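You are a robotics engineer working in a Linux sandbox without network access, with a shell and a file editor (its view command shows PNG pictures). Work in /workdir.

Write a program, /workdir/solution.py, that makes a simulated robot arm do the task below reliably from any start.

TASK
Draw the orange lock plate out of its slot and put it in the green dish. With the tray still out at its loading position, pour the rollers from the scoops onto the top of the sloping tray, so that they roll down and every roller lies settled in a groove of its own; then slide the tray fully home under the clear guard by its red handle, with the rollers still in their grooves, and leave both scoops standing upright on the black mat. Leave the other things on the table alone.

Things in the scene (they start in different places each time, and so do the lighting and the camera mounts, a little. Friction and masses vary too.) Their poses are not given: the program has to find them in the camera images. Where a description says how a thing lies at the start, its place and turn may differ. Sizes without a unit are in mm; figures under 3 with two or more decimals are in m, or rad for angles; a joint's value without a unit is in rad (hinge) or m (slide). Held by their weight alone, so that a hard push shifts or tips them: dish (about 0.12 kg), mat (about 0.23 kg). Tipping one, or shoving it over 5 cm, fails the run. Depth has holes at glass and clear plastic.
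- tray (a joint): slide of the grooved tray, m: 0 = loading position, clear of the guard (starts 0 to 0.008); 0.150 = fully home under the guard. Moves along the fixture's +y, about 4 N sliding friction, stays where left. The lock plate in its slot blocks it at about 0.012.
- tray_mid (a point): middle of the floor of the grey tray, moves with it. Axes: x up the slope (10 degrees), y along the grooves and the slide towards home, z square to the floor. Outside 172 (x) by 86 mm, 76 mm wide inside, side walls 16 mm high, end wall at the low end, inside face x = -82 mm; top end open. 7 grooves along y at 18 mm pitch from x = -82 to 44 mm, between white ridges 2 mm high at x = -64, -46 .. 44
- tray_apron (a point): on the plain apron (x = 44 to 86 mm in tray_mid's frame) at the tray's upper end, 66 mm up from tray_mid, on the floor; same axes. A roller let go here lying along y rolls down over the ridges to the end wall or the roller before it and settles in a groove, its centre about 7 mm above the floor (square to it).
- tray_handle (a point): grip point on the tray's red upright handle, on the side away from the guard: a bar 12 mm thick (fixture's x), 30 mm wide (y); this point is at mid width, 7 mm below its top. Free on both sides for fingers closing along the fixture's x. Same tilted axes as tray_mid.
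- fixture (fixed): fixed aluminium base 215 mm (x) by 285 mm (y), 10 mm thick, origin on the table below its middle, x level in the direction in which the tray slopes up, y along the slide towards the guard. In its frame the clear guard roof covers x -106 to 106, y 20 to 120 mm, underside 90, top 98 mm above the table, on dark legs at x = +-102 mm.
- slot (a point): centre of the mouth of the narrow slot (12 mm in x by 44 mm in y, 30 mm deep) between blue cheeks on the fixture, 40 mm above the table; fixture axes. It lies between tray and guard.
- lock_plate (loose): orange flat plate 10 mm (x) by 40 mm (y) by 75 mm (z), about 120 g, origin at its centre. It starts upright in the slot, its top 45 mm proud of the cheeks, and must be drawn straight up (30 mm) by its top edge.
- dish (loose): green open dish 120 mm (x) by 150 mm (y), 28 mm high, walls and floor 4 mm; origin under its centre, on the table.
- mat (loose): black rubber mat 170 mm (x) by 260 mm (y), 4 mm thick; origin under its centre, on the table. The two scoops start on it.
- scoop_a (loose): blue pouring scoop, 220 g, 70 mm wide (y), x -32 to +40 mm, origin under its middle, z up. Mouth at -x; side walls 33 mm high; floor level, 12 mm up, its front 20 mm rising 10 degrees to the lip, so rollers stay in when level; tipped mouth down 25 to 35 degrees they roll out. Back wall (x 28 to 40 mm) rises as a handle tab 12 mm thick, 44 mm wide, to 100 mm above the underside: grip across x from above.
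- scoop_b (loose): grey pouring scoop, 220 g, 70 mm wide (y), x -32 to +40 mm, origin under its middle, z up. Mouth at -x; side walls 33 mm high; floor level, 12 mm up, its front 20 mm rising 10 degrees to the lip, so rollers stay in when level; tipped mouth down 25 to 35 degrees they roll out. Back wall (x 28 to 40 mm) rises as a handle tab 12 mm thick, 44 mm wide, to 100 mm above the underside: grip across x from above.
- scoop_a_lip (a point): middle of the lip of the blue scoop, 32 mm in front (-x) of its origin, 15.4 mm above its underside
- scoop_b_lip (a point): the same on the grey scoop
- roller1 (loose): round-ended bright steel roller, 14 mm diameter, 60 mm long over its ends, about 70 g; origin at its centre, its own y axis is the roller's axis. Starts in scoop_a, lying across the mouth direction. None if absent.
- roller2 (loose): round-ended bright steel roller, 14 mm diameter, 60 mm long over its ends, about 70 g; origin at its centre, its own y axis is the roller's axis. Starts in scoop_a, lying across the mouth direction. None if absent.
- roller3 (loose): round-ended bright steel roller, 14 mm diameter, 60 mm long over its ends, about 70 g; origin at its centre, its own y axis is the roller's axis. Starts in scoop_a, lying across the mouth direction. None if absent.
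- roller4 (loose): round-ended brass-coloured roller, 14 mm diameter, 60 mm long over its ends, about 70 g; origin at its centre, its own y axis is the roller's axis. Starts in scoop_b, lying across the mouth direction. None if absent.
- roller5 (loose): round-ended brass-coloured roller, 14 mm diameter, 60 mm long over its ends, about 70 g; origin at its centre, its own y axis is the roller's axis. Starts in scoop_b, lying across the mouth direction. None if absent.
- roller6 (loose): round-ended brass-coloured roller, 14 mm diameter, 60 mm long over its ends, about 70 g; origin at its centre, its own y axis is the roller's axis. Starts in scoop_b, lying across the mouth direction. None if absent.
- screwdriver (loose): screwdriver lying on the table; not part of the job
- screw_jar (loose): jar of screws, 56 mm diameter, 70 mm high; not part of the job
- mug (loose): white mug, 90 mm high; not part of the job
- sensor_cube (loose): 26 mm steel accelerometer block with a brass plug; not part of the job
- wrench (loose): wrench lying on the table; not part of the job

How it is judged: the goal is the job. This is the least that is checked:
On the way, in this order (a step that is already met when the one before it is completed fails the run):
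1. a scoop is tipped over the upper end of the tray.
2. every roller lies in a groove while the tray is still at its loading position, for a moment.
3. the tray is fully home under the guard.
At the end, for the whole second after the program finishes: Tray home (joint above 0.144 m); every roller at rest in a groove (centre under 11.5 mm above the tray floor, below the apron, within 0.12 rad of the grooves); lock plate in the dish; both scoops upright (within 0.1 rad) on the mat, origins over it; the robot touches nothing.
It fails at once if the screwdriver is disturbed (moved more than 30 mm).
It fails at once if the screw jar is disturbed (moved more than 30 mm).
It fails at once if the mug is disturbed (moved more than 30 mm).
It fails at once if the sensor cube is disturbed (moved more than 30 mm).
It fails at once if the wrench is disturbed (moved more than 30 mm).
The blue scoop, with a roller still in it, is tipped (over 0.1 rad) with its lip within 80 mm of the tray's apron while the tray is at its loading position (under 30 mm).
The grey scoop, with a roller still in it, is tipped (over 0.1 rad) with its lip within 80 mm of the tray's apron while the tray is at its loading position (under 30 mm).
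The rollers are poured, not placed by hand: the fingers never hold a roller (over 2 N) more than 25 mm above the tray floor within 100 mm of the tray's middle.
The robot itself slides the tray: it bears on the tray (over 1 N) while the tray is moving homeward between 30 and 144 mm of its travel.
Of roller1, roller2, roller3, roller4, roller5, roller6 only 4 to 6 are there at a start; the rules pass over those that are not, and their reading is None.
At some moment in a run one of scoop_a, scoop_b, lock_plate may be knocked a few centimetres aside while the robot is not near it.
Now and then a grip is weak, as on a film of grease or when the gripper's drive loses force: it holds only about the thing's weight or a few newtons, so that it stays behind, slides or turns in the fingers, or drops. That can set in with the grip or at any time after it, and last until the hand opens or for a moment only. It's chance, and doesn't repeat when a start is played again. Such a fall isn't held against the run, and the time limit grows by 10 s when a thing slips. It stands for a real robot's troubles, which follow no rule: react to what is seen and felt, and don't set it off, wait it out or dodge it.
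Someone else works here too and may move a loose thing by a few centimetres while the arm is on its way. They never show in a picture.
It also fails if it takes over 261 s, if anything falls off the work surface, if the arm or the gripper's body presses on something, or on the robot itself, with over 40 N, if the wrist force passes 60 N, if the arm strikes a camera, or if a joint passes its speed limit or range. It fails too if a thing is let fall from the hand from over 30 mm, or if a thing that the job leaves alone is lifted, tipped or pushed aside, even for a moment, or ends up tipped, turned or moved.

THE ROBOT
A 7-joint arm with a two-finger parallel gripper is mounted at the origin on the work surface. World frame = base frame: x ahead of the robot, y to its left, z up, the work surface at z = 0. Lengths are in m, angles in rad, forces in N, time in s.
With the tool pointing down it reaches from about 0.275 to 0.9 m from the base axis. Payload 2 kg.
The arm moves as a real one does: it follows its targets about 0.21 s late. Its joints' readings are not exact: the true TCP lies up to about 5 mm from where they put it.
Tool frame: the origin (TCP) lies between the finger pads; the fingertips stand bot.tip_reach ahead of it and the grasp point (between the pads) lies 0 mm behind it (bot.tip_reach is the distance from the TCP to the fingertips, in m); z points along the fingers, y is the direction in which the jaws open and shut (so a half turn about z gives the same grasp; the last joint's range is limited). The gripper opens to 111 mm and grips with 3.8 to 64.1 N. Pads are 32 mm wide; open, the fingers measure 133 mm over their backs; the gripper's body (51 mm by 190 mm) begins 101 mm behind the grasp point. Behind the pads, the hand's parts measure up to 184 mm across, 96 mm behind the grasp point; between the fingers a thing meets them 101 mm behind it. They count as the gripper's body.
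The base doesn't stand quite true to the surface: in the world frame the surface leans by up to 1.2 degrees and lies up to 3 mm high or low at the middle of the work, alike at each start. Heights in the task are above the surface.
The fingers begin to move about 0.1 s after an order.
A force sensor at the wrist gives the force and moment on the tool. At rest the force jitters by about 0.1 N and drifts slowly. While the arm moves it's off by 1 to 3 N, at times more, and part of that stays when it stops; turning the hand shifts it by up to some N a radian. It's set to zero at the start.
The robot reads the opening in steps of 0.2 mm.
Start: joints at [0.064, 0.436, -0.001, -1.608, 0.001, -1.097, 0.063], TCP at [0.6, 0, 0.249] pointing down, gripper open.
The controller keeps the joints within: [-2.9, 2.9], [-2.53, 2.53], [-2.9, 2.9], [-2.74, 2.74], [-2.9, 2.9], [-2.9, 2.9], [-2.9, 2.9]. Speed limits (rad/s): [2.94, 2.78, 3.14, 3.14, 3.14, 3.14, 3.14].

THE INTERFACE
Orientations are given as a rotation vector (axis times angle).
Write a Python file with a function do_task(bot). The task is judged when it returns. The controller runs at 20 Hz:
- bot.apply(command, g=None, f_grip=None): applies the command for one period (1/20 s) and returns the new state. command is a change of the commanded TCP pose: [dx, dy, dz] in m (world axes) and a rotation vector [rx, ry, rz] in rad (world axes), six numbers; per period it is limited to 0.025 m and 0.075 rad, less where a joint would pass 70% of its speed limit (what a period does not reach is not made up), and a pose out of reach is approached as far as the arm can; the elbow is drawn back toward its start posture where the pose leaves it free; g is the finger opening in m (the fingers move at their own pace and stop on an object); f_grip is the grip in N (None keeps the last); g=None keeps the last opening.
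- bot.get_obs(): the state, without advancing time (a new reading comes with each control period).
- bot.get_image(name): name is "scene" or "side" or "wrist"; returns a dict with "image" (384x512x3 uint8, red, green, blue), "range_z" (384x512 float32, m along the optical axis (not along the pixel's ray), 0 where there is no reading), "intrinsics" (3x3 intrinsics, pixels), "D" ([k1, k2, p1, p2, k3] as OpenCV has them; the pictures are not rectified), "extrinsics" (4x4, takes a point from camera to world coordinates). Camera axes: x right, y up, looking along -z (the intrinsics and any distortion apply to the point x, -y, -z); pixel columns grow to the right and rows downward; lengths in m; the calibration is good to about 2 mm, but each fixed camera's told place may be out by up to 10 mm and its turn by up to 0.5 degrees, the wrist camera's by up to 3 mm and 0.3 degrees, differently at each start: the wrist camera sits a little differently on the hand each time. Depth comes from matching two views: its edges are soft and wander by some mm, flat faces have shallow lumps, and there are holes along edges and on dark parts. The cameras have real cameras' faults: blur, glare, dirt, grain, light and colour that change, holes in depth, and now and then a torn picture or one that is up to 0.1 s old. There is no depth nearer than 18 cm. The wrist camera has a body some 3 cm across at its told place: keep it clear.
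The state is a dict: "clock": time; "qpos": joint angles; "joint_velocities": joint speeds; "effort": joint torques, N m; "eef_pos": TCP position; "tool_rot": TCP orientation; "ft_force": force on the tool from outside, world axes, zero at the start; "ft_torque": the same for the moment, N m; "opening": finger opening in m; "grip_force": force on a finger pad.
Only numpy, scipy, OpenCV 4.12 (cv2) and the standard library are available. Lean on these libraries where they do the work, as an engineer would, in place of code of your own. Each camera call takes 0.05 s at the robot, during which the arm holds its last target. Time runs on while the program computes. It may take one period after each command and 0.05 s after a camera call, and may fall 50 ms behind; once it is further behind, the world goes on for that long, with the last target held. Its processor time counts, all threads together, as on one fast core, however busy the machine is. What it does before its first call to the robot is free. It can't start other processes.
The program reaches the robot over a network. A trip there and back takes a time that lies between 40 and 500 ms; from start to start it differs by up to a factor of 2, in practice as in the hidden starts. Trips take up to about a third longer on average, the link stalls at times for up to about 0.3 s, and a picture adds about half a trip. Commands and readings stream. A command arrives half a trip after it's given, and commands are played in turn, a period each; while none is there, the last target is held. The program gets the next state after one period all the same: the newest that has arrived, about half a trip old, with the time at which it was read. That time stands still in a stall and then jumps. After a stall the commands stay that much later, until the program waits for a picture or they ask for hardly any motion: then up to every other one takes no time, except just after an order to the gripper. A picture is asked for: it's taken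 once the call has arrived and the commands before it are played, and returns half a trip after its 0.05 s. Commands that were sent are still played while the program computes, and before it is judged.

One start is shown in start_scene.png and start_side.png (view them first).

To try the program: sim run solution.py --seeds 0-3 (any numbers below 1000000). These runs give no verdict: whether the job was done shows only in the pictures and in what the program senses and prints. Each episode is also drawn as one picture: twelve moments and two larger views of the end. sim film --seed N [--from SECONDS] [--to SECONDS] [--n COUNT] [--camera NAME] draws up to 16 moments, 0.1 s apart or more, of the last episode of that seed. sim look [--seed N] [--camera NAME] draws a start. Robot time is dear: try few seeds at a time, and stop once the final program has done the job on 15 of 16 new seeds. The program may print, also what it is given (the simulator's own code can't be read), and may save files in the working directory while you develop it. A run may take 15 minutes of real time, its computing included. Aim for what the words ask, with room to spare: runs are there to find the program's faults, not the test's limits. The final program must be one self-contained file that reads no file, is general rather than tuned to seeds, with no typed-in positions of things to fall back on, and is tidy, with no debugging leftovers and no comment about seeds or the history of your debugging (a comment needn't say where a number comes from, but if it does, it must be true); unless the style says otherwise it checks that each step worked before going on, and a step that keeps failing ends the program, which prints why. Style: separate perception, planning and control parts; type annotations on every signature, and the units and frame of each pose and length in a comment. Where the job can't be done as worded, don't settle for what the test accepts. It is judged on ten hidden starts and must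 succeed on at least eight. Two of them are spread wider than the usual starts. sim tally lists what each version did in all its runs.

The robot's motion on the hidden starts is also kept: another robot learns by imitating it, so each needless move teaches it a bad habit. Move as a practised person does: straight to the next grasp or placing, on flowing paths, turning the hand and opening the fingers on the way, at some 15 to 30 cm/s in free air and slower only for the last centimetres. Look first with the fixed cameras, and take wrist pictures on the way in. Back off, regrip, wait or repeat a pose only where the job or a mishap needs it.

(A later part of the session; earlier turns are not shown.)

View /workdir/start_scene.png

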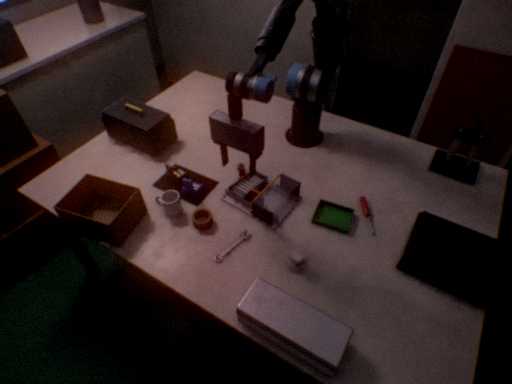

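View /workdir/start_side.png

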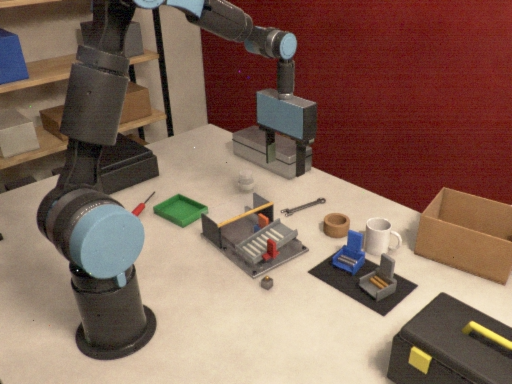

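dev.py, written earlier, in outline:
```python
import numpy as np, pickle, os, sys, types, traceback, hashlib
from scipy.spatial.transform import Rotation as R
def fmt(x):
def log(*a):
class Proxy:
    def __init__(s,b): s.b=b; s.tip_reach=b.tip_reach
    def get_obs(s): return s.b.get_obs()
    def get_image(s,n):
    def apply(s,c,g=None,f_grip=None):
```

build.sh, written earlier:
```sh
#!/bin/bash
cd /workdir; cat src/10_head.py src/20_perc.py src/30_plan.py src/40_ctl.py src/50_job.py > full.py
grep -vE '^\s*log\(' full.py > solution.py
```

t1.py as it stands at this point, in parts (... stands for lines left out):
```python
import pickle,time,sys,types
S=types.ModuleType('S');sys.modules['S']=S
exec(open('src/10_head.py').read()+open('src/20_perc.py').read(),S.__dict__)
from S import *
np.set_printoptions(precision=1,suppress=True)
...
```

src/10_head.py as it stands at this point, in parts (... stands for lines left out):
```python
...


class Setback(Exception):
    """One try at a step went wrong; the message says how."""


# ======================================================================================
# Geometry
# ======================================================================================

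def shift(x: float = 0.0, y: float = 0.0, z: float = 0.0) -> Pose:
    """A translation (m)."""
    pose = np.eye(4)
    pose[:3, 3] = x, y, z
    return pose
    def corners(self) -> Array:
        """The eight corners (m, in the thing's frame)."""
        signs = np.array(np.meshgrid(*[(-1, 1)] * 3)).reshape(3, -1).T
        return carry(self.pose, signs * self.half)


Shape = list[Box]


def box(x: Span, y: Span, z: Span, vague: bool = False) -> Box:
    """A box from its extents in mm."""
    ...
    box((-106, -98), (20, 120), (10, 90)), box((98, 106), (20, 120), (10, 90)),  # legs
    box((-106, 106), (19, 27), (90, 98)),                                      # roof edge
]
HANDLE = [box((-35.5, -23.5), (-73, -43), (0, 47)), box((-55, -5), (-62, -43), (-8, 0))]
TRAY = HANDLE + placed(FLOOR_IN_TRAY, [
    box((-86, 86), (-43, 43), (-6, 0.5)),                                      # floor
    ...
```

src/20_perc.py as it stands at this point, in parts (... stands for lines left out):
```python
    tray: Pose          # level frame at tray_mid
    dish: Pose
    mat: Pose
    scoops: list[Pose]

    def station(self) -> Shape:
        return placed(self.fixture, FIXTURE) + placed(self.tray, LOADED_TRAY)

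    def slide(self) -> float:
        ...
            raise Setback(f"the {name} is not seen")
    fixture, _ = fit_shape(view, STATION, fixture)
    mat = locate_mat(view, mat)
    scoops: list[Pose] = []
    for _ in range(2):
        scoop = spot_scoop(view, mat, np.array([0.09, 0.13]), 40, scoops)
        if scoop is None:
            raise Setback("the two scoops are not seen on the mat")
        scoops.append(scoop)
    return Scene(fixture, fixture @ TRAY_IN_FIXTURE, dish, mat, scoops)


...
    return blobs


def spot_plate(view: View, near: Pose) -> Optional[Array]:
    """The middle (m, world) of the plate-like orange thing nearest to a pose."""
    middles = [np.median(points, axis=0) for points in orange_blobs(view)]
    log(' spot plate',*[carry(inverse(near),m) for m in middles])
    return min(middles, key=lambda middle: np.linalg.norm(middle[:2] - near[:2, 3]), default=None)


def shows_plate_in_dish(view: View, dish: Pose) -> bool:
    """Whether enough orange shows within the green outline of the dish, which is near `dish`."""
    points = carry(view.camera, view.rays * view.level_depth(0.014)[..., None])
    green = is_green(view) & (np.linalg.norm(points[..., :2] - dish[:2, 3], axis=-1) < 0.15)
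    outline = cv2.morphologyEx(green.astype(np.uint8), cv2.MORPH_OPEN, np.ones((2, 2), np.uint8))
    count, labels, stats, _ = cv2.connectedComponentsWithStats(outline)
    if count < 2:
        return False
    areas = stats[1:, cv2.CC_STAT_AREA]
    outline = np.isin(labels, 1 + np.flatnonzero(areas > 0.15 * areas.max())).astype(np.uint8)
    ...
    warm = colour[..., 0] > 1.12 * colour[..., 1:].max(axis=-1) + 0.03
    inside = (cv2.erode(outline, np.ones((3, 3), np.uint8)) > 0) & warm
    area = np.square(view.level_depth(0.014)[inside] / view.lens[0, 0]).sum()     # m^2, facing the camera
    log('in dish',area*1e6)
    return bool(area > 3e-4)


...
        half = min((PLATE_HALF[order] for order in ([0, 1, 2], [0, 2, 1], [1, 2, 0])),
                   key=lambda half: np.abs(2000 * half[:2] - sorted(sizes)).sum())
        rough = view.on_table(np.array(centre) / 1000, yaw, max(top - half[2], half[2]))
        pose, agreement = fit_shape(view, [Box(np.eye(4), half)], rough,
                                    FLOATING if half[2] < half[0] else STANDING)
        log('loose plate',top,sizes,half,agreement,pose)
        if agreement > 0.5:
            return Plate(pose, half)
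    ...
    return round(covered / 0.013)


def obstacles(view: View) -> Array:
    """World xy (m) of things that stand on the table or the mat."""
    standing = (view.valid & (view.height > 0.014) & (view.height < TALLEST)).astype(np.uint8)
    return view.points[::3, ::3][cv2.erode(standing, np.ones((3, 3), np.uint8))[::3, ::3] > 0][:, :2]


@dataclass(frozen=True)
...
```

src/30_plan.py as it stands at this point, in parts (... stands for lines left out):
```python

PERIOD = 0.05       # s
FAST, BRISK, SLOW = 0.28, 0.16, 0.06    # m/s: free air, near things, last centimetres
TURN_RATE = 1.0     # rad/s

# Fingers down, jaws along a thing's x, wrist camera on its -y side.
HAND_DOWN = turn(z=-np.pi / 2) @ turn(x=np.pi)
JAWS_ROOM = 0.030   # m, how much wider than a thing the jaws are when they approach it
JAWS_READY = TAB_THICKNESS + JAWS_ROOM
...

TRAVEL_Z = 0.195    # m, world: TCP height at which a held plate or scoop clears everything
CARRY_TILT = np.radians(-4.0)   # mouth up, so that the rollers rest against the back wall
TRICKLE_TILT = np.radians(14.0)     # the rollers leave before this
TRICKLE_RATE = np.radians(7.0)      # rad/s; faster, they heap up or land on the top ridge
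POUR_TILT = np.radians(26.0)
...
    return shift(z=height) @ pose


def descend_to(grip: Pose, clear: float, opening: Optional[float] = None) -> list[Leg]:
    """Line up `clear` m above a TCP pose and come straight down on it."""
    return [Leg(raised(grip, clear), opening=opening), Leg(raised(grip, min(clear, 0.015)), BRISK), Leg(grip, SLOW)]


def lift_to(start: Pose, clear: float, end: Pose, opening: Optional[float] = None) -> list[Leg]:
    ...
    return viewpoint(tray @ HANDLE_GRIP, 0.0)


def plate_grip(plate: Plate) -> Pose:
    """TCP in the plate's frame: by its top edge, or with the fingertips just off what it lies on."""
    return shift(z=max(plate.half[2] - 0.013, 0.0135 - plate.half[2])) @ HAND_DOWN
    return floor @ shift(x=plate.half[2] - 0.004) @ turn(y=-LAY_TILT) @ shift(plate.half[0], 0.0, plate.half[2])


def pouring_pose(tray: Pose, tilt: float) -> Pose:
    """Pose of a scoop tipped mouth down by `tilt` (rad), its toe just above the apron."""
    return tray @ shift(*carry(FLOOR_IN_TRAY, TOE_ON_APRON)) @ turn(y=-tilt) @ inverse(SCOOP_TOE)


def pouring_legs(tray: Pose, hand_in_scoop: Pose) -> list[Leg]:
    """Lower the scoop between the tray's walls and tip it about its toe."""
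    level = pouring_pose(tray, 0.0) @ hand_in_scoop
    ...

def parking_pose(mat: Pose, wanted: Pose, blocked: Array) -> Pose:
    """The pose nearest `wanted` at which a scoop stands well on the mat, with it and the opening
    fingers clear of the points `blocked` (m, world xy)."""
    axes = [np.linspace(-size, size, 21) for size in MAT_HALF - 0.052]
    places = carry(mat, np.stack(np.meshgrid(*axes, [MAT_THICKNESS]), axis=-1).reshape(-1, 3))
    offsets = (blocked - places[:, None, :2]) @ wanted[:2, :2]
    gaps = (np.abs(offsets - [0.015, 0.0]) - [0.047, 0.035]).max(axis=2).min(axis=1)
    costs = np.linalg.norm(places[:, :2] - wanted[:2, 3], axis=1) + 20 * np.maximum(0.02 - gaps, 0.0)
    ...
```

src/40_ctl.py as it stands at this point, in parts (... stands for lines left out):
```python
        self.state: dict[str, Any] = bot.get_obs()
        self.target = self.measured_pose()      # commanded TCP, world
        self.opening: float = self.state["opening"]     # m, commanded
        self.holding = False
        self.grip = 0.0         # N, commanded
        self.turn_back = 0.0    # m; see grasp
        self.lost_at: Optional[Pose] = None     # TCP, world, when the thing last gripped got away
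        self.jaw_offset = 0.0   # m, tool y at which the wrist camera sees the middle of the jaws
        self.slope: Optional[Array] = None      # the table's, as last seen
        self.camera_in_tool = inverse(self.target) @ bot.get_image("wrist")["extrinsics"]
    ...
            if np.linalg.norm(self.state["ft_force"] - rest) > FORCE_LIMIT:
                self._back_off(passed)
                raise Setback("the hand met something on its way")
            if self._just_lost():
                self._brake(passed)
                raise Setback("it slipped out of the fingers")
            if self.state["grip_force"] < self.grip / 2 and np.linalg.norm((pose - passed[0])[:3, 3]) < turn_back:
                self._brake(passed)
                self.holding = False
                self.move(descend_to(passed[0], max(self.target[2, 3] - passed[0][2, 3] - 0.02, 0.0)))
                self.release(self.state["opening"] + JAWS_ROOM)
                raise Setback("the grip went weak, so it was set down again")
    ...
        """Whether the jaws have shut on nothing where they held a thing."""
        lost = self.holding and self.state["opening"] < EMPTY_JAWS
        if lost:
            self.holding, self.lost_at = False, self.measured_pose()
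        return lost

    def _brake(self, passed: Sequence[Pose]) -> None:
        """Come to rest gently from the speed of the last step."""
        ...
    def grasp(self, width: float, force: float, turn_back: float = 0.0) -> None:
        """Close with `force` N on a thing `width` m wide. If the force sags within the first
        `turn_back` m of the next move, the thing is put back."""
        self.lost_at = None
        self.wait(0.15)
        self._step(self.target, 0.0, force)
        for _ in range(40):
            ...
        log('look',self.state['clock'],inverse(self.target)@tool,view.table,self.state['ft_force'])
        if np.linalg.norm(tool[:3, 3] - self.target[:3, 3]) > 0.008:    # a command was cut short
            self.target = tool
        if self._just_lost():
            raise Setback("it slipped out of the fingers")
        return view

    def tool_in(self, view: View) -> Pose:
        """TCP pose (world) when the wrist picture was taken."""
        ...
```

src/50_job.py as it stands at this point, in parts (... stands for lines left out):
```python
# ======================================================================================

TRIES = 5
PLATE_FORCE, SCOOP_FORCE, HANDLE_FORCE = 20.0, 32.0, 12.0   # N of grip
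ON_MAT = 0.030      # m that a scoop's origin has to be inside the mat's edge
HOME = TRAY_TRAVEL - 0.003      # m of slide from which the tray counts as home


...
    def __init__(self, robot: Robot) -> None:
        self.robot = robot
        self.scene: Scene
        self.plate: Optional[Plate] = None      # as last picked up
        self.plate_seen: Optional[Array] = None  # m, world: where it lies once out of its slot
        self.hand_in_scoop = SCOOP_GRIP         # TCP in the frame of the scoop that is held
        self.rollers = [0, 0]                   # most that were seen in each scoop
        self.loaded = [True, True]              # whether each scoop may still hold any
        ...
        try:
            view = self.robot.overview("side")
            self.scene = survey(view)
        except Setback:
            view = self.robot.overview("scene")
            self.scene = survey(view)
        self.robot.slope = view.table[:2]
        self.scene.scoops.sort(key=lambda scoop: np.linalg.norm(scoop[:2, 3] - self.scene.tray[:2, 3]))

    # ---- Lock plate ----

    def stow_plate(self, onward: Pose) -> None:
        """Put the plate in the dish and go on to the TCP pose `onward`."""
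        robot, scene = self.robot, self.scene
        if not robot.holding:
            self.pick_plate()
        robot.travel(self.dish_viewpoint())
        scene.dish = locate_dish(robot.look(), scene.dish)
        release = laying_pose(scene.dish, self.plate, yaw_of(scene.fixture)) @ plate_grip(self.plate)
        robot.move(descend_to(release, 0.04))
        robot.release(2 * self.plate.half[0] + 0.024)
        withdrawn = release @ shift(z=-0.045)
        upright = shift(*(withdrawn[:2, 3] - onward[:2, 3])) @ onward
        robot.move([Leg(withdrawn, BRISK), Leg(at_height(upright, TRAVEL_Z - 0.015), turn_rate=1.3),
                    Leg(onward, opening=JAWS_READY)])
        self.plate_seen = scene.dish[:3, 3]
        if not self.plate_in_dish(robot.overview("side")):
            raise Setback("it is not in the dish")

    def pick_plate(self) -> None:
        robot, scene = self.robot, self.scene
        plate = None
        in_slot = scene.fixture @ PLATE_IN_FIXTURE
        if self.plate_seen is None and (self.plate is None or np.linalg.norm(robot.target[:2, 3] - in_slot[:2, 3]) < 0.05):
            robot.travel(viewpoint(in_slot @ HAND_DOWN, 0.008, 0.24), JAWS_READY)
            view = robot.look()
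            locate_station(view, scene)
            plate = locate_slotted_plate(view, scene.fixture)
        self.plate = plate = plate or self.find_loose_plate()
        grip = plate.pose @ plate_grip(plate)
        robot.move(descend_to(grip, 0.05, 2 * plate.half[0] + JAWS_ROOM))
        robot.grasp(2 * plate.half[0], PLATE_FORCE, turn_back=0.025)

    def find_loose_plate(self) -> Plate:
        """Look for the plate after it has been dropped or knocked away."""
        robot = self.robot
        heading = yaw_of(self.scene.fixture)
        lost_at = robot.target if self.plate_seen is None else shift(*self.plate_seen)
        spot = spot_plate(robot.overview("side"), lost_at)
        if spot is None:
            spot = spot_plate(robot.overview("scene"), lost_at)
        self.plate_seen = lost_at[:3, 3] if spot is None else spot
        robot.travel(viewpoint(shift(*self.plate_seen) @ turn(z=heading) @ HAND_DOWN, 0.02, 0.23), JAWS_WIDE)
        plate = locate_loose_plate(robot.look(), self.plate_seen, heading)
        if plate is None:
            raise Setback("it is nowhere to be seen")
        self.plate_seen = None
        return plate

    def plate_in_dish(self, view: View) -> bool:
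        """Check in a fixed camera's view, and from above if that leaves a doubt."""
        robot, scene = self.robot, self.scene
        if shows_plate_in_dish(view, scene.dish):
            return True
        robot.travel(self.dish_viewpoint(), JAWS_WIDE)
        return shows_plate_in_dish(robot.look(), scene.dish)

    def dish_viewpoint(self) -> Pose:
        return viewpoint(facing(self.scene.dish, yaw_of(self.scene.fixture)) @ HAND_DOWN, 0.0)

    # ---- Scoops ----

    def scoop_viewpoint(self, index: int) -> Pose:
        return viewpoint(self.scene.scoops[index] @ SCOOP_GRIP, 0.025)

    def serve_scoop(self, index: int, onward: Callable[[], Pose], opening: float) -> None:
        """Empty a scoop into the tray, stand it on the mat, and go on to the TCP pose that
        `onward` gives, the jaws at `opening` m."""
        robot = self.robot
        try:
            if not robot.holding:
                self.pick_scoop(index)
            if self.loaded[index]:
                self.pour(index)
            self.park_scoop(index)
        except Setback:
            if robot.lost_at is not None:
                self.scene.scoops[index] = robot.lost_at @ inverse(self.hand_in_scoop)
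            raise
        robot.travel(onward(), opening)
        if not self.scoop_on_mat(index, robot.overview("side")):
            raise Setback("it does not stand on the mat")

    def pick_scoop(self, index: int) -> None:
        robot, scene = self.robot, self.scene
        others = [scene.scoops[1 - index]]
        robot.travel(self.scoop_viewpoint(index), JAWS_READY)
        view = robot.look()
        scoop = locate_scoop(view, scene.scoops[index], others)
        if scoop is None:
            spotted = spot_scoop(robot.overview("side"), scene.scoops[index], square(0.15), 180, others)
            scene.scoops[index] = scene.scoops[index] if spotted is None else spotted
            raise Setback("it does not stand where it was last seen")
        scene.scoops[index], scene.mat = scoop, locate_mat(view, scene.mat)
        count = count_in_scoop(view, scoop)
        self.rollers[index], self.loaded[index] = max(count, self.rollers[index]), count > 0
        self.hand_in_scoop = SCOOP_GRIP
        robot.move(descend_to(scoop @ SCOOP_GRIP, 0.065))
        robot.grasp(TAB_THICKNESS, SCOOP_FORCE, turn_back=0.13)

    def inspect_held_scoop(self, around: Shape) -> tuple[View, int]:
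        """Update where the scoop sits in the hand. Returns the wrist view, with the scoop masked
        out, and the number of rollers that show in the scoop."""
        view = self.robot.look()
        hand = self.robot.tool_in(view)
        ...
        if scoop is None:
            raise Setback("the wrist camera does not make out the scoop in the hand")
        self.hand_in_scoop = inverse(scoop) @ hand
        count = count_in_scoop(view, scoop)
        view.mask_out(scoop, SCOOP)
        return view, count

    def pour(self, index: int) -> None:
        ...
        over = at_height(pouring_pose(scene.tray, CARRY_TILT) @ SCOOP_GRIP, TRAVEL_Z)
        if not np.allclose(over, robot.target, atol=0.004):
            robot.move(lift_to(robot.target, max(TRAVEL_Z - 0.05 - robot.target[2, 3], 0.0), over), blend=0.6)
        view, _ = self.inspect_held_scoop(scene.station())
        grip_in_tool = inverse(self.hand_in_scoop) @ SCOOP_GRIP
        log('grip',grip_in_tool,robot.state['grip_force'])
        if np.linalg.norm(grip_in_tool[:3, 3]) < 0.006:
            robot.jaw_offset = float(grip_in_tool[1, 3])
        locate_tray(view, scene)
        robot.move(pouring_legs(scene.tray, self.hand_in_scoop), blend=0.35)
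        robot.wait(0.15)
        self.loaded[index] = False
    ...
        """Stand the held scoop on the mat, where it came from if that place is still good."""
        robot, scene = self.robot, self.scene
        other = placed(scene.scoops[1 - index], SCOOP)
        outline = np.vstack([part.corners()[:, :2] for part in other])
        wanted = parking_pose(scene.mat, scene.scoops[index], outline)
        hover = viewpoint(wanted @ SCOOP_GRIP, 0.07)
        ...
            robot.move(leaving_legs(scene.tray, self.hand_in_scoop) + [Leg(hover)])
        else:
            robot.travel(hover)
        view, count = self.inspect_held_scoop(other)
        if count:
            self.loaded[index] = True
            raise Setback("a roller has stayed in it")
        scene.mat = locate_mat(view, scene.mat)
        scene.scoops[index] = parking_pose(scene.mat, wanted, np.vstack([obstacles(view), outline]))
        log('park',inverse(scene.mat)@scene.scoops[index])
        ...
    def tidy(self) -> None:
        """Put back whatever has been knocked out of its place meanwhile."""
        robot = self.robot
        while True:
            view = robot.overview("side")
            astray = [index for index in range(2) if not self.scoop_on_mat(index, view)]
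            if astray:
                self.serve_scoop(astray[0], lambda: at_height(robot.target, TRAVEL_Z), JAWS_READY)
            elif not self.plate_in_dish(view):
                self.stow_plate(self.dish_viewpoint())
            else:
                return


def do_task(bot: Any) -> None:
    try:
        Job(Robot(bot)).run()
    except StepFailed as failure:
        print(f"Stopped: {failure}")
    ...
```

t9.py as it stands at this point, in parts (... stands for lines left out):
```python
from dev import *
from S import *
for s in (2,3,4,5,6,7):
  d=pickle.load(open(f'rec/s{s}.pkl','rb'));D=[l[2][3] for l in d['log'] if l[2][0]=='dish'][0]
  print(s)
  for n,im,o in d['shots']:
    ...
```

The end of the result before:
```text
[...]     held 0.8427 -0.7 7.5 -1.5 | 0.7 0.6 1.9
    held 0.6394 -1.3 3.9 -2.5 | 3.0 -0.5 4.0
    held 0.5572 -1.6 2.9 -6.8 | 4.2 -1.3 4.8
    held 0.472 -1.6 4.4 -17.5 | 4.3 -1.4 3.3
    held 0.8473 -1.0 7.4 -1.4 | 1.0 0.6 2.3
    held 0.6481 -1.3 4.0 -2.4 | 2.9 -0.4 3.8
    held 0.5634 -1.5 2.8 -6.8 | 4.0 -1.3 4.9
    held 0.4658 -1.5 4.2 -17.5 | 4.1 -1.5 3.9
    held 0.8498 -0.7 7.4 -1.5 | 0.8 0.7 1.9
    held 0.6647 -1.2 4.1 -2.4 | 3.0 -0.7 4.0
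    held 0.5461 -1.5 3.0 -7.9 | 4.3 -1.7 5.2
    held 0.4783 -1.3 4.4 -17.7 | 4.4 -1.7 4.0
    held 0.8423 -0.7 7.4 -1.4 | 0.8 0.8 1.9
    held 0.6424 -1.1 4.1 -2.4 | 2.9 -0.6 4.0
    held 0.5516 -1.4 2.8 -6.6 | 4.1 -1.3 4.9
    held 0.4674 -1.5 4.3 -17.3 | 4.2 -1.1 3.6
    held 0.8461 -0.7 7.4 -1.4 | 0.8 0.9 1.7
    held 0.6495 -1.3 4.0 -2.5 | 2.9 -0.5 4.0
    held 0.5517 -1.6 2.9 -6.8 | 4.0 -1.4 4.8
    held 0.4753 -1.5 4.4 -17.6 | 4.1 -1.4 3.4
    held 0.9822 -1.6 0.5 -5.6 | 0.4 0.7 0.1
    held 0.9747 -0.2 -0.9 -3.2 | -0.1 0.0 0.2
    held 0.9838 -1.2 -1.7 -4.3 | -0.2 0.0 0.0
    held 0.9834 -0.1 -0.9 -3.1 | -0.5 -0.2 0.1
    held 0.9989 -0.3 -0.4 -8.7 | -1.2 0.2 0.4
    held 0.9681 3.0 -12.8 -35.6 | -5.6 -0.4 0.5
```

```bash
cd /workdir && cp -r src src_v6 && python3 - <<'P'
def sub(f,pairs):
    t=open(f).read()
    for a,b in pairs:
        assert t.count(a)==1,(f,a,t.count(a))
        t=t.replace(a,b)
    open(f,'w').write(t)

sub('src/10_head.py',[
('''    """One try at a step went wrong; the message says how."""
''','''    """One try at a step went wrong; the message says how."""


class Slip(Setback):
    """A held thing has left the fingers."""

    def __init__(self, hand: Pose) -> None:
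        super().__init__("it slipped out of the fingers")
        self.hand = hand    # TCP, world, when it was missed
'''),
('''        return carry(self.pose, signs * self.half)
''','''        return carry(self.pose, signs * self.half)

    def gaps(self, points: Array) -> Array:
        """How far (m) each point (m, in the thing's frame) is outside the box's faces."""
        return (np.abs(carry(inverse(self.pose), points)) - self.half).max(axis=-1)
'''),
('''HANDLE = [box(''','''# The guard's roof gives no depth, so points (m, fixture frame) stand in for its top.
GUARD_ROOF = np.mgrid[-106:107:5.3, 20:121:5, 98:99].reshape(3, -1).T / 1000.0
HANDLE = [box('''),
])

sub('src/20_perc.py',[
('''    scoops: list[Pose]

''','''    scoops: list[Pose]
    clutter: Array      # (n, 3) m, world: points on whatever stood on the table at first

'''),
("dish, mat, scoops)","dish, mat, scoops, obstacles(view))"),
('''def shows_plate_in_dish(view: View, dish: Pose) -> bool:
    """Whether enough orange shows within the green outline of the dish, which is near `dish`."""''',
'''def plate_share_in_dish(view: View, dish: Pose) -> float:
    """How much orange shows within the green outline of the dish, which is near `dish`, as a
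    share of the plate's face."""'''),
('''    if count < 2:
        return False''','''    if count < 2:
        return 0.0'''),
('''    log('in dish',area*1e6)
    return bool(area > 3e-4)''','''    log('in dish',area*1e6)
    return float(area / (4 * PLATE_HALF[1] * PLATE_HALF[2]))'''),
('''        pose, agreement = fit_shape(view, [Box(np.eye(4), half)], rough,
                                    FLOATING if half[2] < half[0] else STANDING)
''','''        shape, free = [Box(np.eye(4), half)], FLOATING if half[2] < half[0] else STANDING
        pose, agreement = fit_shape(view, shape, fit_shape(view, shape, rough, free)[0], free)
'''),
('''def obstacles(view: View) -> Array:
    """World xy (m) of things that stand on the table or the mat."""
    standing = (view.valid & (view.height > 0.014) & (view.height < TALLEST)).astype(np.uint8)
    return view.points[::3, ::3][cv2.erode(standing, np.ones((3, 3), np.uint8))[::3, ::3] > 0][:, :2]
''','''def askew_in_scoop(view: View, scoop: Pose) -> bool:
    """Whether one end of the foremost roller is well ahead of the other in a wrist view."""
    points = carry(inverse(scoop), view.points[view.valid])
    tops = points[(np.abs(points - [-0.003, 0.0, 0.026]) < [0.027, 0.02, 0.0045]).all(axis=1)]
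    ends = [tops[side * tops[:, 1] > 0.004, 0] for side in (-1, 1)]
    if min(map(len, ends)) < 10:
        return False
    return bool(abs(np.percentile(ends[0], 10) - np.percentile(ends[1], 10)) > 0.0045)


def obstacles(view: View, lowest: float = 0.014) -> Array:
    """Points (m, world) on things that stand more than `lowest` m above the table."""
    standing = (view.valid & (view.height > lowest) & (view.height < TALLEST)).astype(np.uint8)
    return view.points[::2, ::2][cv2.erode(standing, np.ones((2, 2), np.uint8))[::2, ::2] > 0]
'''),
])

t=open('src/30_plan.py').read()
a=t.index('def plate_grip'); b=t.index('def pouring_pose')
t=t[:a]+'''def clearance(shape: Shape, points: Array) -> float:
    """Gap (m) between a shape and points (m) in the same frame, leaving out a few stray ones."""
    return float(np.partition(np.min([part.gaps(points) for part in shape], axis=0), 3)[3])


def plate_grip(plate: Plate) -> Pose:
    """TCP in the plate's frame: by its top edge, or with the fingertips just off what it lies on."""
    return shift(z=max(plate.half[2] - 0.013, 0.0135 - plate.half[2])) @ HAND_DOWN


def free_plate_grip(plate: Plate, clutter: Array) -> tuple[Pose, float]:
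    """TCP in a loose plate's frame, and the opening (m) to come down with, such that the hand
    misses the points `clutter` (m, world)."""
    others = clutter[Box(plate.pose, plate.half).gaps(clutter) > 0.004]
    for room in (JAWS_ROOM, JAWS_ROOM / 2):
        opening = 2 * plate.half[0] + room
        swept = hand_shape(opening) + [box((-16, 16), (-500 * opening, 500 * opening), (-101, 11))]
        for along in np.array([0.0, 0.5, -0.5]) * plate.half[1]:
            grip = shift(y=along) @ plate_grip(plate)
            if clearance(placed(raised(plate.pose @ grip, 0.003), swept), others) > 0.003:
                return grip, opening
    raise Setback("there is no room for the fingers round it")


def easy_heading(place: Pose, yaw: float, spread: float) -> float:
    """The heading (rad, world) nearest `yaw` within `spread` rad of the arm's own direction at
    a place, which keeps the last joint inside its range."""
    bearing = np.arctan2(place[1, 3], place[0, 3])
    return float(np.clip(yaw, bearing - spread, bearing + spread))


def laying_pose(dish: Pose, plate: Plate, yaw: float, lean: float) -> Pose:
    """Pose at which the plate is let go in the dish, at heading `yaw` (rad). Held upright, it leans
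    on its foot by `lean` (rad, towards its +x), so that it settles flat in the middle."""
    floor = facing(dish, yaw) @ shift(z=DISH_FLOOR + 0.0015)
    if plate.half[2] < PLATE_HALF[2]:
        return floor @ shift(z=plate.half[2] + 0.002)
    side = np.sign(lean)
    return (floor @ shift(x=side * (0.004 - plate.half[2])) @ turn(y=lean)
            @ shift(-side * plate.half[0], 0.0, plate.half[2]))


def laying_grip(dish: Pose, plate: Plate, hand_in_plate: Pose, yaw: float, clutter: Array) -> Pose:
    """TCP pose for laying the plate down: the handiest one about heading `yaw` (rad) that has the
    wrist in easy reach and the leaning gripper clear of the points `clutter` (m, world)."""
    def awkwardness(hand: Pose) -> float:
        reach = np.linalg.norm((hand @ shift(z=-WRIST_LENGTH))[:2, 3])
        room = clearance(placed(hand, hand_shape(JAWS_READY)[2:]), clutter)
        return max(WRIST_REACH[0] - reach, reach - WRIST_REACH[1], 0.0) + 5 * max(0.02 - room, 0.0)

    choices = ((yaw, LAY_TILT), (easy_heading(dish, yaw, 0.5), -LAY_TILT),
               (yaw + np.pi / 4, LAY_TILT), (yaw + np.pi / 2, LAY_TILT))
    return min((laying_pose(dish, plate, *choice) @ hand_in_plate for choice in choices), key=awkwardness)


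'''+t[b:]
open('src/30_plan.py','w').write(t)
sub('src/30_plan.py',[
('''TURN_RATE = 1.0     # rad/s
''','''TURN_RATE = 1.0     # rad/s
WRIST_LENGTH = 0.34         # m from the TCP back to the wrist's joints
WRIST_REACH = (0.40, 0.88)  # m from the base axis at which they work well with the hand leaning
'''),
('''TRICKLE_TILT = ''','''SQUARING_TILT = np.radians(-28.0)   # mouth up, so that a roller lying askew slides square
TRICKLE_TILT = '''),
('''def descend_to(grip: Pose, clear: float, opening: Optional[float] = None) -> list[Leg]:
    """Line up `clear` m above a TCP pose and come straight down on it."""
    return [Leg(raised(grip, clear), opening=opening), Leg(raised(grip, min(clear, 0.015)), BRISK), Leg(grip, SLOW)]
''','''def descend_to(grip: Pose, clear: float, opening: Optional[float] = None, pace: float = 1.0) -> list[Leg]:
    """Line up `clear` m above a TCP pose and come straight down on it, at `pace` times the usual speed."""
    return [Leg(raised(grip, clear), opening=opening), Leg(raised(grip, min(clear, 0.015)), pace * BRISK),
            Leg(grip, pace * SLOW)]
'''),
('''def pouring_legs(''','''def squaring_leg(tray: Pose, hand_in_scoop: Pose) -> Leg:
    """Tip the scoop back above the tray."""
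    return Leg(raised(pouring_pose(tray, SQUARING_TILT) @ hand_in_scoop, 0.09), BRISK)


def pouring_legs('''),
('''points `blocked` (m, world xy)."""''','''points `blocked` (m, world)."""'''),
("offsets = (blocked - places[:, None, :2])","offsets = (blocked[:, :2] - places[:, None, :2])"),
])

sub('src/40_ctl.py',[
('''        self.lost_at: Optional[Pose] = None     # TCP, world, when the thing last gripped got away
''',''),
('''            if self._just_lost():
                self._brake(passed)
                raise Setback("it slipped out of the fingers")
''','''            if self._just_lost():
                hand = self.measured_pose()
                self._brake(passed)
                raise Slip(hand)
'''),
('''        if lost:
            self.holding, self.lost_at = False, self.measured_pose()
''','''        if lost:
            self.holding = False
'''),
('''        self.lost_at = None
''',''),
('''            raise Setback("it slipped out of the fingers")
        return view''','''            raise Slip(tool)
        return view'''),
('''            if self.state["grip_force"] < self.grip / 2 and np.linalg.norm((pose - passed[0])[:3, 3]) < turn_back:
''','''            sagging = self.state["grip_force"] < self.grip / 2
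            if sagging and np.linalg.norm((pose - passed[0])[:3, 3]) < turn_back:
'''),
])

t=open('src/50_job.py').read()
a=t.index('    def stow_plate'); b=t.index('    # ---- Scoops ----')
t=t[:a]+'''    def stow_plate(self, onward: Pose) -> None:
        """Put the plate in the dish and go on to the TCP pose `onward`."""
        robot, scene = self.robot, self.scene
        try:
            if not robot.holding and self.plate_at is None:
                self.grasp_slotted_plate()
            if not robot.holding:
                view = self.seek_plate()
                if plate_share_in_dish(view, scene.dish) > MOSTLY_IN_DISH:
                    return
                self.grasp_loose_plate(view)
            self.lay_plate(onward)
        except Slip as slip:
            from_slot = np.linalg.norm((slip.hand - scene.fixture @ PLATE_IN_FIXTURE)[:2, 3])
            if self.plate_at is not None or from_slot > 0.03:
                self.plate_at = slip.hand[:3, 3]
            raise
        if not self.plate_in_dish(robot.overview("side")):
            raise Setback("it is not in the dish")

    def grasp_slotted_plate(self) -> None:
        """Measure the fixture on the way in and take the plate by its top edge, if it is in its slot."""
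        robot, scene = self.robot, self.scene
        robot.travel(viewpoint(scene.fixture @ PLATE_IN_FIXTURE @ HAND_DOWN, 0.008, 0.24), JAWS_READY)
        view = robot.look()
        locate_station(view, scene)
        plate = locate_slotted_plate(view, scene.fixture)
        if plate is None:
            self.plate_at = (scene.fixture @ PLATE_IN_FIXTURE)[:3, 3]
            return
        self.plate, self.hand_in_plate = plate, plate_grip(plate)
        robot.move(descend_to(plate.pose @ self.hand_in_plate, 0.05, 2 * plate.half[0] + JAWS_ROOM))
        robot.grasp(2 * plate.half[0], PLATE_FORCE, turn_back=0.025)

    def seek_plate(self) -> View:
        """A wrist view of where the plate has got to after being dropped or knocked."""
        robot = self.robot
        for camera in ("side", "scene"):
            spot = spot_plate(robot.overview(camera), self.plate_at)
            if spot is not None:
                self.plate_at = spot
                break
        over = shift(*self.plate_at)
        over = facing(over, easy_heading(over, yaw_of(self.scene.fixture), EASY_TURN))
        robot.travel(viewpoint(over @ HAND_DOWN, 0.02, 0.24), JAWS_WIDE)
        return robot.look()

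    def grasp_loose_plate(self, view: View) -> None:
        """Take the plate as it lies in a wrist view."""
        robot = self.robot
        plate = locate_loose_plate(view, self.plate_at, float(np.arctan2(self.plate_at[1], self.plate_at[0])))
        if plate is None:
            raise Setback("the wrist camera does not make it out")
        clutter = np.vstack([obstacles(view, 0.005), carry(self.scene.fixture, GUARD_ROOF)])
        self.plate = plate
        self.hand_in_plate, opening = free_plate_grip(plate, clutter)
        robot.move(descend_to(plate.pose @ self.hand_in_plate, 0.07, opening, pace=0.5))
        robot.grasp(2 * plate.half[0], PLATE_FORCE, turn_back=0.025)

    def lay_plate(self, onward: Pose) -> None:
        """Carry the held plate to the dish, let it go there, and go on to the TCP pose `onward`."""
        robot, scene = self.robot, self.scene
        robot.travel(self.dish_viewpoint())
        view = robot.look()
        scene.dish = locate_dish(view, scene.dish)
        clutter = np.vstack([scene.clutter, obstacles(view), carry(scene.fixture, GUARD_ROOF)])
        release = laying_grip(scene.dish, self.plate, self.hand_in_plate, self.dish_heading(), clutter)
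        log('lay',release@inverse(HAND_DOWN))
        robot.move(descend_to(release, 0.04))
        robot.release(2 * self.plate.half[0] + 0.024)
        self.plate_at = scene.dish[:3, 3]
        withdrawn = release @ shift(z=-0.045)
        upright = shift(*(withdrawn[:2, 3] - onward[:2, 3])) @ onward
        robot.move([Leg(withdrawn, BRISK), Leg(at_height(upright, TRAVEL_Z - 0.015), turn_rate=1.3),
                    Leg(onward, opening=JAWS_READY)])

    def plate_in_dish(self, view: View) -> bool:
        """Check in a fixed camera's view, and from above if that leaves a doubt."""
        robot, scene = self.robot, self.scene
        if plate_share_in_dish(view, scene.dish) > SEEN_IN_DISH:
            return True
        robot.travel(self.dish_viewpoint(), JAWS_WIDE)
        return plate_share_in_dish(robot.look(), scene.dish) > SEEN_IN_DISH

    def dish_heading(self) -> float:
        """Heading (rad, world) at which the plate is brought to the dish."""
        return easy_heading(self.scene.dish, yaw_of(self.scene.fixture), EASY_TURN)

    def dish_viewpoint(self) -> Pose:
        return viewpoint(facing(self.scene.dish, self.dish_heading()) @ HAND_DOWN, 0.0)

'''+t[b:]
a=t.index('        while True:\n            view = robot.overview'); b=t.index('\n\ndef do_task')
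t=t[:a]+'''        view = robot.overview("side")
        for index in range(2):
            if not self.scoop_on_mat(index, view):
                self.serve_scoop(index, lambda: at_height(robot.target, TRAVEL_Z), JAWS_READY)
                view = robot.overview("side")
        if not self.plate_in_dish(view):
            self.stow_plate(self.dish_viewpoint())
'''+t[b:]
open('src/50_job.py','w').write(t)
sub('src/50_job.py',[
("= 20.0, 32.0, 12.0 ","= 15.0, 32.0, 12.0 "),
('''HOME = TRAY''','''SEEN_IN_DISH = 0.1      # share of the plate's face that shows in the dish once it is laid there
MOSTLY_IN_DISH = 0.7    # the same, from above, for a plate that has fallen in by itself
HOME = TRAY'''),
('''        self.plate: Optional[Plate] = None      # as last picked up
        self.plate_seen: Optional[Array] = None  # m, world: where it lies once out of its slot
''','''        self.plate: Plate                       # as last picked up
        self.hand_in_plate: Pose                # TCP in its frame
        self.plate_at: Optional[Array] = None   # m, world: about where it lies once out of its slot
'''),
('''        except Setback:
            if robot.lost_at is not None:
                self.scene.scoops[index] = robot.lost_at @ inverse(self.hand_in_scoop)
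            raise
''','''        except Slip as slip:
            falling = slip.hand @ inverse(self.hand_in_scoop)
            self.scene.scoops[index] = shift(*falling[:2, 3]) @ turn(z=yaw_of(falling))
            raise
'''),
('''    def inspect_held_scoop(self, around: Shape) -> tuple[View, int]:
        """Update where the scoop sits in the hand. Returns the wrist view, with the scoop masked
        out, and the number of rollers that show in the scoop."""''','''    def inspect_held_scoop(self, around: Shape) -> tuple[View, Pose]:
        """Update where the scoop sits in the hand, with `around` (world) as the backdrop. Returns
        the wrist view and the scoop's pose in it."""'''),
('''        count = count_in_scoop(view, scoop)
        view.mask_out(scoop, SCOOP)
        return view, count
''','''        return view, scoop
'''),
('''        view, _ = self.inspect_held_scoop(scene.station())
''','''        view, scoop = self.inspect_held_scoop(scene.station())
        askew = askew_in_scoop(view, scoop)
        view.mask_out(scoop, SCOOP)
'''),
('''        robot.move(pouring_legs(''','''        log('askew',askew)
        if askew:
            robot.move([squaring_leg(scene.tray, self.hand_in_scoop)])
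        robot.move(pouring_legs('''),
('''        view, count = self.inspect_held_scoop(other)
        if count:
            self.loaded[index] = True
            raise Setback("a roller has stayed in it")
''','''        view, scoop = self.inspect_held_scoop(other)
        if count_in_scoop(view, scoop):
            self.loaded[index] = True
            raise Setback("a roller has stayed in it")
        view.mask_out(scoop, SCOOP)
'''),
("part.corners()[:, :2] for part in other","part.corners() for part in other"),
])
sub('src/20_perc.py',[
('''def spot_plate(view: View, near: Pose) -> Optional[Array]:
    """The middle (m, world) of the plate-like orange thing nearest to a pose."""''','''def spot_plate(view: View, near: Array) -> Optional[Array]:
    """The middle (m, world) of the plate-like orange thing nearest to a point (m, world)."""'''),
("*[carry(inverse(near),m) for m in middles]","*[m-near for m in middles]"),
("np.linalg.norm(middle[:2] - near[:2, 3])","np.linalg.norm(middle[:2] - near[:2])"),
])
sub('src/30_plan.py',[('''WRIST_LENGTH = ''','''EASY_TURN = 0.9     # rad by which a thing's x may differ from the arm's direction as it is held
WRIST_LENGTH = ''')])
P
./build.sh; cat > t13.py <<'P'
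import pickle,numpy as np,sys,time
import dev
from dev import S,fmt
S.log=lambda *a:None
def wv(d,i):
    n,im,o=d['shots'][0]; T=S.shift(*o['eef_pos'])@S.turn(*o['tool_rot']); cit=S.inverse(T)@im['extrinsics']
    n,im,o=d['shots'][i]
    return S.View(im,2,.001,np.array([-.005,.003]),S.placed(S.inverse(cit),S.hand_shape(o['opening'])))
if __name__=='__main__':
  for s in list(range(2,16))+[18,19,21,22,24,25]:
    d=pickle.load(open(f'rec/s{s}.pkl','rb'))
    sv=S.View([x for x in d['shots'] if x[0]=='side'][0][1],1,.004); cl=S.obstacles(sv)
    k,dish=[(k,a[3]) for k,_,a in d['log'] if a[0]=='dish'][0]; fx=[a[4] for _,_,a in d['log'] if a[0]=='station'][0]
    v=wv(d,k-1); t=time.process_time(); cl=np.vstack([cl,S.obstacles(v),S.carry(fx,S.GUARD_ROOF)])
    pl=S.Plate(np.eye(4),S.PLATE_HALF); yaw=S.easy_heading(dish,S.yaw_of(fx),.9)
    r=S.laying_grip(dish,pl,S.plate_grip(pl),yaw,cl); t=time.process_time()-t
    info=[]
    for ch in ((yaw,.785),(S.easy_heading(dish,yaw,.5),-.785),(yaw+.785,.785),(yaw+1.57,.785)):
        h=S.laying_pose(dish,pl,*ch)@S.plate_grip(pl)
        info.append('%.2f/%3.0f'%(np.linalg.norm((h@S.shift(z=-.34))[:2,3]),1000*S.clearance(S.placed(h,S.hand_shape(.042)[2:]),cl)))
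    print(s,len(cl),fmt(r@S.inverse(S.HAND_DOWN)),info,'%.3f'%t)
  S.log=dev.log
  for s in (16,17,23):
    d=pickle.load(open(f'rec/s{s}.pkl','rb'))
    sc=S.survey(S.View([x for x in d['shots'] if x[0]=='side'][0][1],1,.004))
    k,a=[(k,a) for k,_,a in d['log'] if a[0]=='loose plate'][0]; v=wv(d,k-1)
    print(s,S.plate_share_in_dish(v,sc.dish)); pl=S.locate_loose_plate(v,a[5][:3,3],.6)
    if pl:
        try: print(*map(fmt,S.free_plate_grip(pl,S.obstacles(v,.005))))
        except S.Setback as e: print(e)
P
python3 t13.py
```

```text
2 5575 <543.4 298.4 53.7 | 3.9 45.4 -9.0> ['0.82/ 44', '0.42/ 67', '0.86/ 48', '0.79/ 56'] 0.007
3 6161 <512.0 387.0 53.4 | -0.5 45.2 1.8> ['0.85/ 44', '0.44/ 46', '0.88/ 77', '0.81/ 53'] 0.009
4 5785 <471.1 421.9 50.6 | 3.8 45.2 -8.7> ['0.81/ 65', '0.43/ 47', '0.87/ 64', '0.84/ 19'] 0.009
5 5969 <550.6 394.3 53.2 | 2.8 -44.6 6.3> ['0.89/ -1', '0.48/ 57', '0.93/ 67', '0.87/ 50'] 0.008
6 6437 <382.6 387.5 56.2 | 1.3 45.2 -2.6> ['0.73/ 64', '0.34/ 61', '0.79/ 45', '0.74/ 47'] 0.007
7 5977 <535.7 267.2 54.3 | 2.8 45.4 -5.8> ['0.81/ 65', '0.39/ 74', '0.84/ 60', '0.76/ 65'] 0.007
8 6341 <487.4 423.1 54.3 | -2.4 45.4 6.3> ['0.86/ 69', '0.44/ 42', '0.89/ 60', '0.81/ 13'] 0.008
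9 5966 <546.0 384.5 55.0 | 2.4 -44.6 6.0> ['0.90/ 20', '0.47/ 63', '0.92/ 57', '0.82/ 48'] 0.007
10 5698 <532.0 286.3 52.9 | 3.3 45.2 -7.7> ['0.81/ 37', '0.40/ 75', '0.84/ 44', '0.77/ 47'] 0.007
11 6064 <432.2 437.0 54.4 | 2.4 45.5 -5.3> ['0.79/ 68', '0.41/ 33', '0.86/ 60', '0.82/  9'] 0.007
12 5858 <462.6 418.7 56.0 | 3.1 45.2 -7.0> ['0.80/ 60', '0.42/ 63', '0.87/ 58', '0.82/ 43'] 0.004
13 5758 <536.8 409.2 55.5 | 3.3 -44.4 8.0> ['0.88/ 69', '0.48/ 64', '0.93/ 59', '0.87/ 43'] 0.006
14 5974 <452.3 394.7 55.3 | -3.2 45.1 7.9> ['0.81/ 75', '0.40/ 72', '0.84/ 70', '0.76/ 50'] 0.008
15 5867 <557.4 399.8 55.9 | 3.0 -44.8 6.2> ['0.88/ 41', '0.49/ 70', '0.94/ 79', '0.89/ 66'] 0.007
18 6013 <409.1 477.6 58.4 | 0.7 45.3 -1.5> ['0.80/ 68', '0.42/ 39', '0.87/ 30', '0.83/ -7'] 0.008
19 5590 <493.9 436.4 55.7 | 3.7 45.3 -9.2> ['0.83/ 74', '0.45/ 45', '0.90/ 64', '0.86/ 23'] 0.008
21 6106 <574.5 371.4 54.2 | 1.7 -44.4 3.7> ['0.89/ 33', '0.49/ 70', '0.94/ 79', '0.88/ 69'] 0.011
22 5762 <488.5 396.6 54.6 | -1.5 45.4 3.5> ['0.84/ 77', '0.42/ 59', '0.87/ 71', '0.79/ 35'] 0.006
24 6127 <449.1 417.5 53.6 | -0.1 45.2 0.2> ['0.81/ 53', '0.41/ 43', '0.86/ 63', '0.80/ 24'] 0.008
25 6309 <453.6 429.1 55.6 | 1.2 45.2 -2.8> ['0.81/ 43', '0.42/ 38', '0.87/ 73', '0.82/ 20'] 0.005
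survey 0.3518 0.6053 0.6289
mat 0.9309 <10.0 -15.0 0.0 | 0.0 0.0 3.0>
 spot scoop 0.6547 <-21.4 49.2 4.0 | -0.0 0.0 -10.0>
 spot scoop 0.597 <-15.1 -59.3 4.0 | 0.0 0.0 10.0>
in dish 3152
16 1.0506096717899776
loose plate 0.01411 (39.806358337402344, 75.31771087646484) [0.02   0.0375 0.005 ] 0.9991 <600.4 205.1 9.5 | 0.5 -0.1 13.0>
<0.0 18.8 8.5 | 127.3 -127.3 -0.0> 0.055
survey 0.4113 0.65 0.6839
mat 0.9734 <10.0 -0.0 0.0 | 0.0 0.0 0.0>
 spot scoop 0.6138 <-0.0 -60.0 4.0 | -0.0 -0.0 0.0>
 spot scoop 0.4822 <6.0 54.0 4.0 | 0.0 -0.0 10.0>
in dish 3149
17 1.0497691351335583
loose plate 0.01415 (74.3256607055664, 37.068809509277344) [0.02   0.0375 0.005 ] 1 <431.8 279.3 12.0 | -0.2 0.3 -30.7>
<0.0 -18.8 8.5 | 127.3 -127.3 -0.0> 0.055
survey 0.4111 0.6759 0.7209
mat 0.9643 <5.0 -5.0 0.0 | 0.0 -0.0 0.0>
 spot scoop 0.5442 <12.0 -60.0 4.0 | -0.0 0.0 10.0>
 spot scoop 0.5084 <12.0 60.0 4.0 | -0.0 0.0 -10.0>
in dish 3201
23 1.0669407439859484
loose plate 0.03276 (40.72346878051758, 62.1480827331543) [0.02   0.0375 0.005 ] 0.4177 <493.5 359.9 29.3 | 13.8 -7.8 67.6>
```

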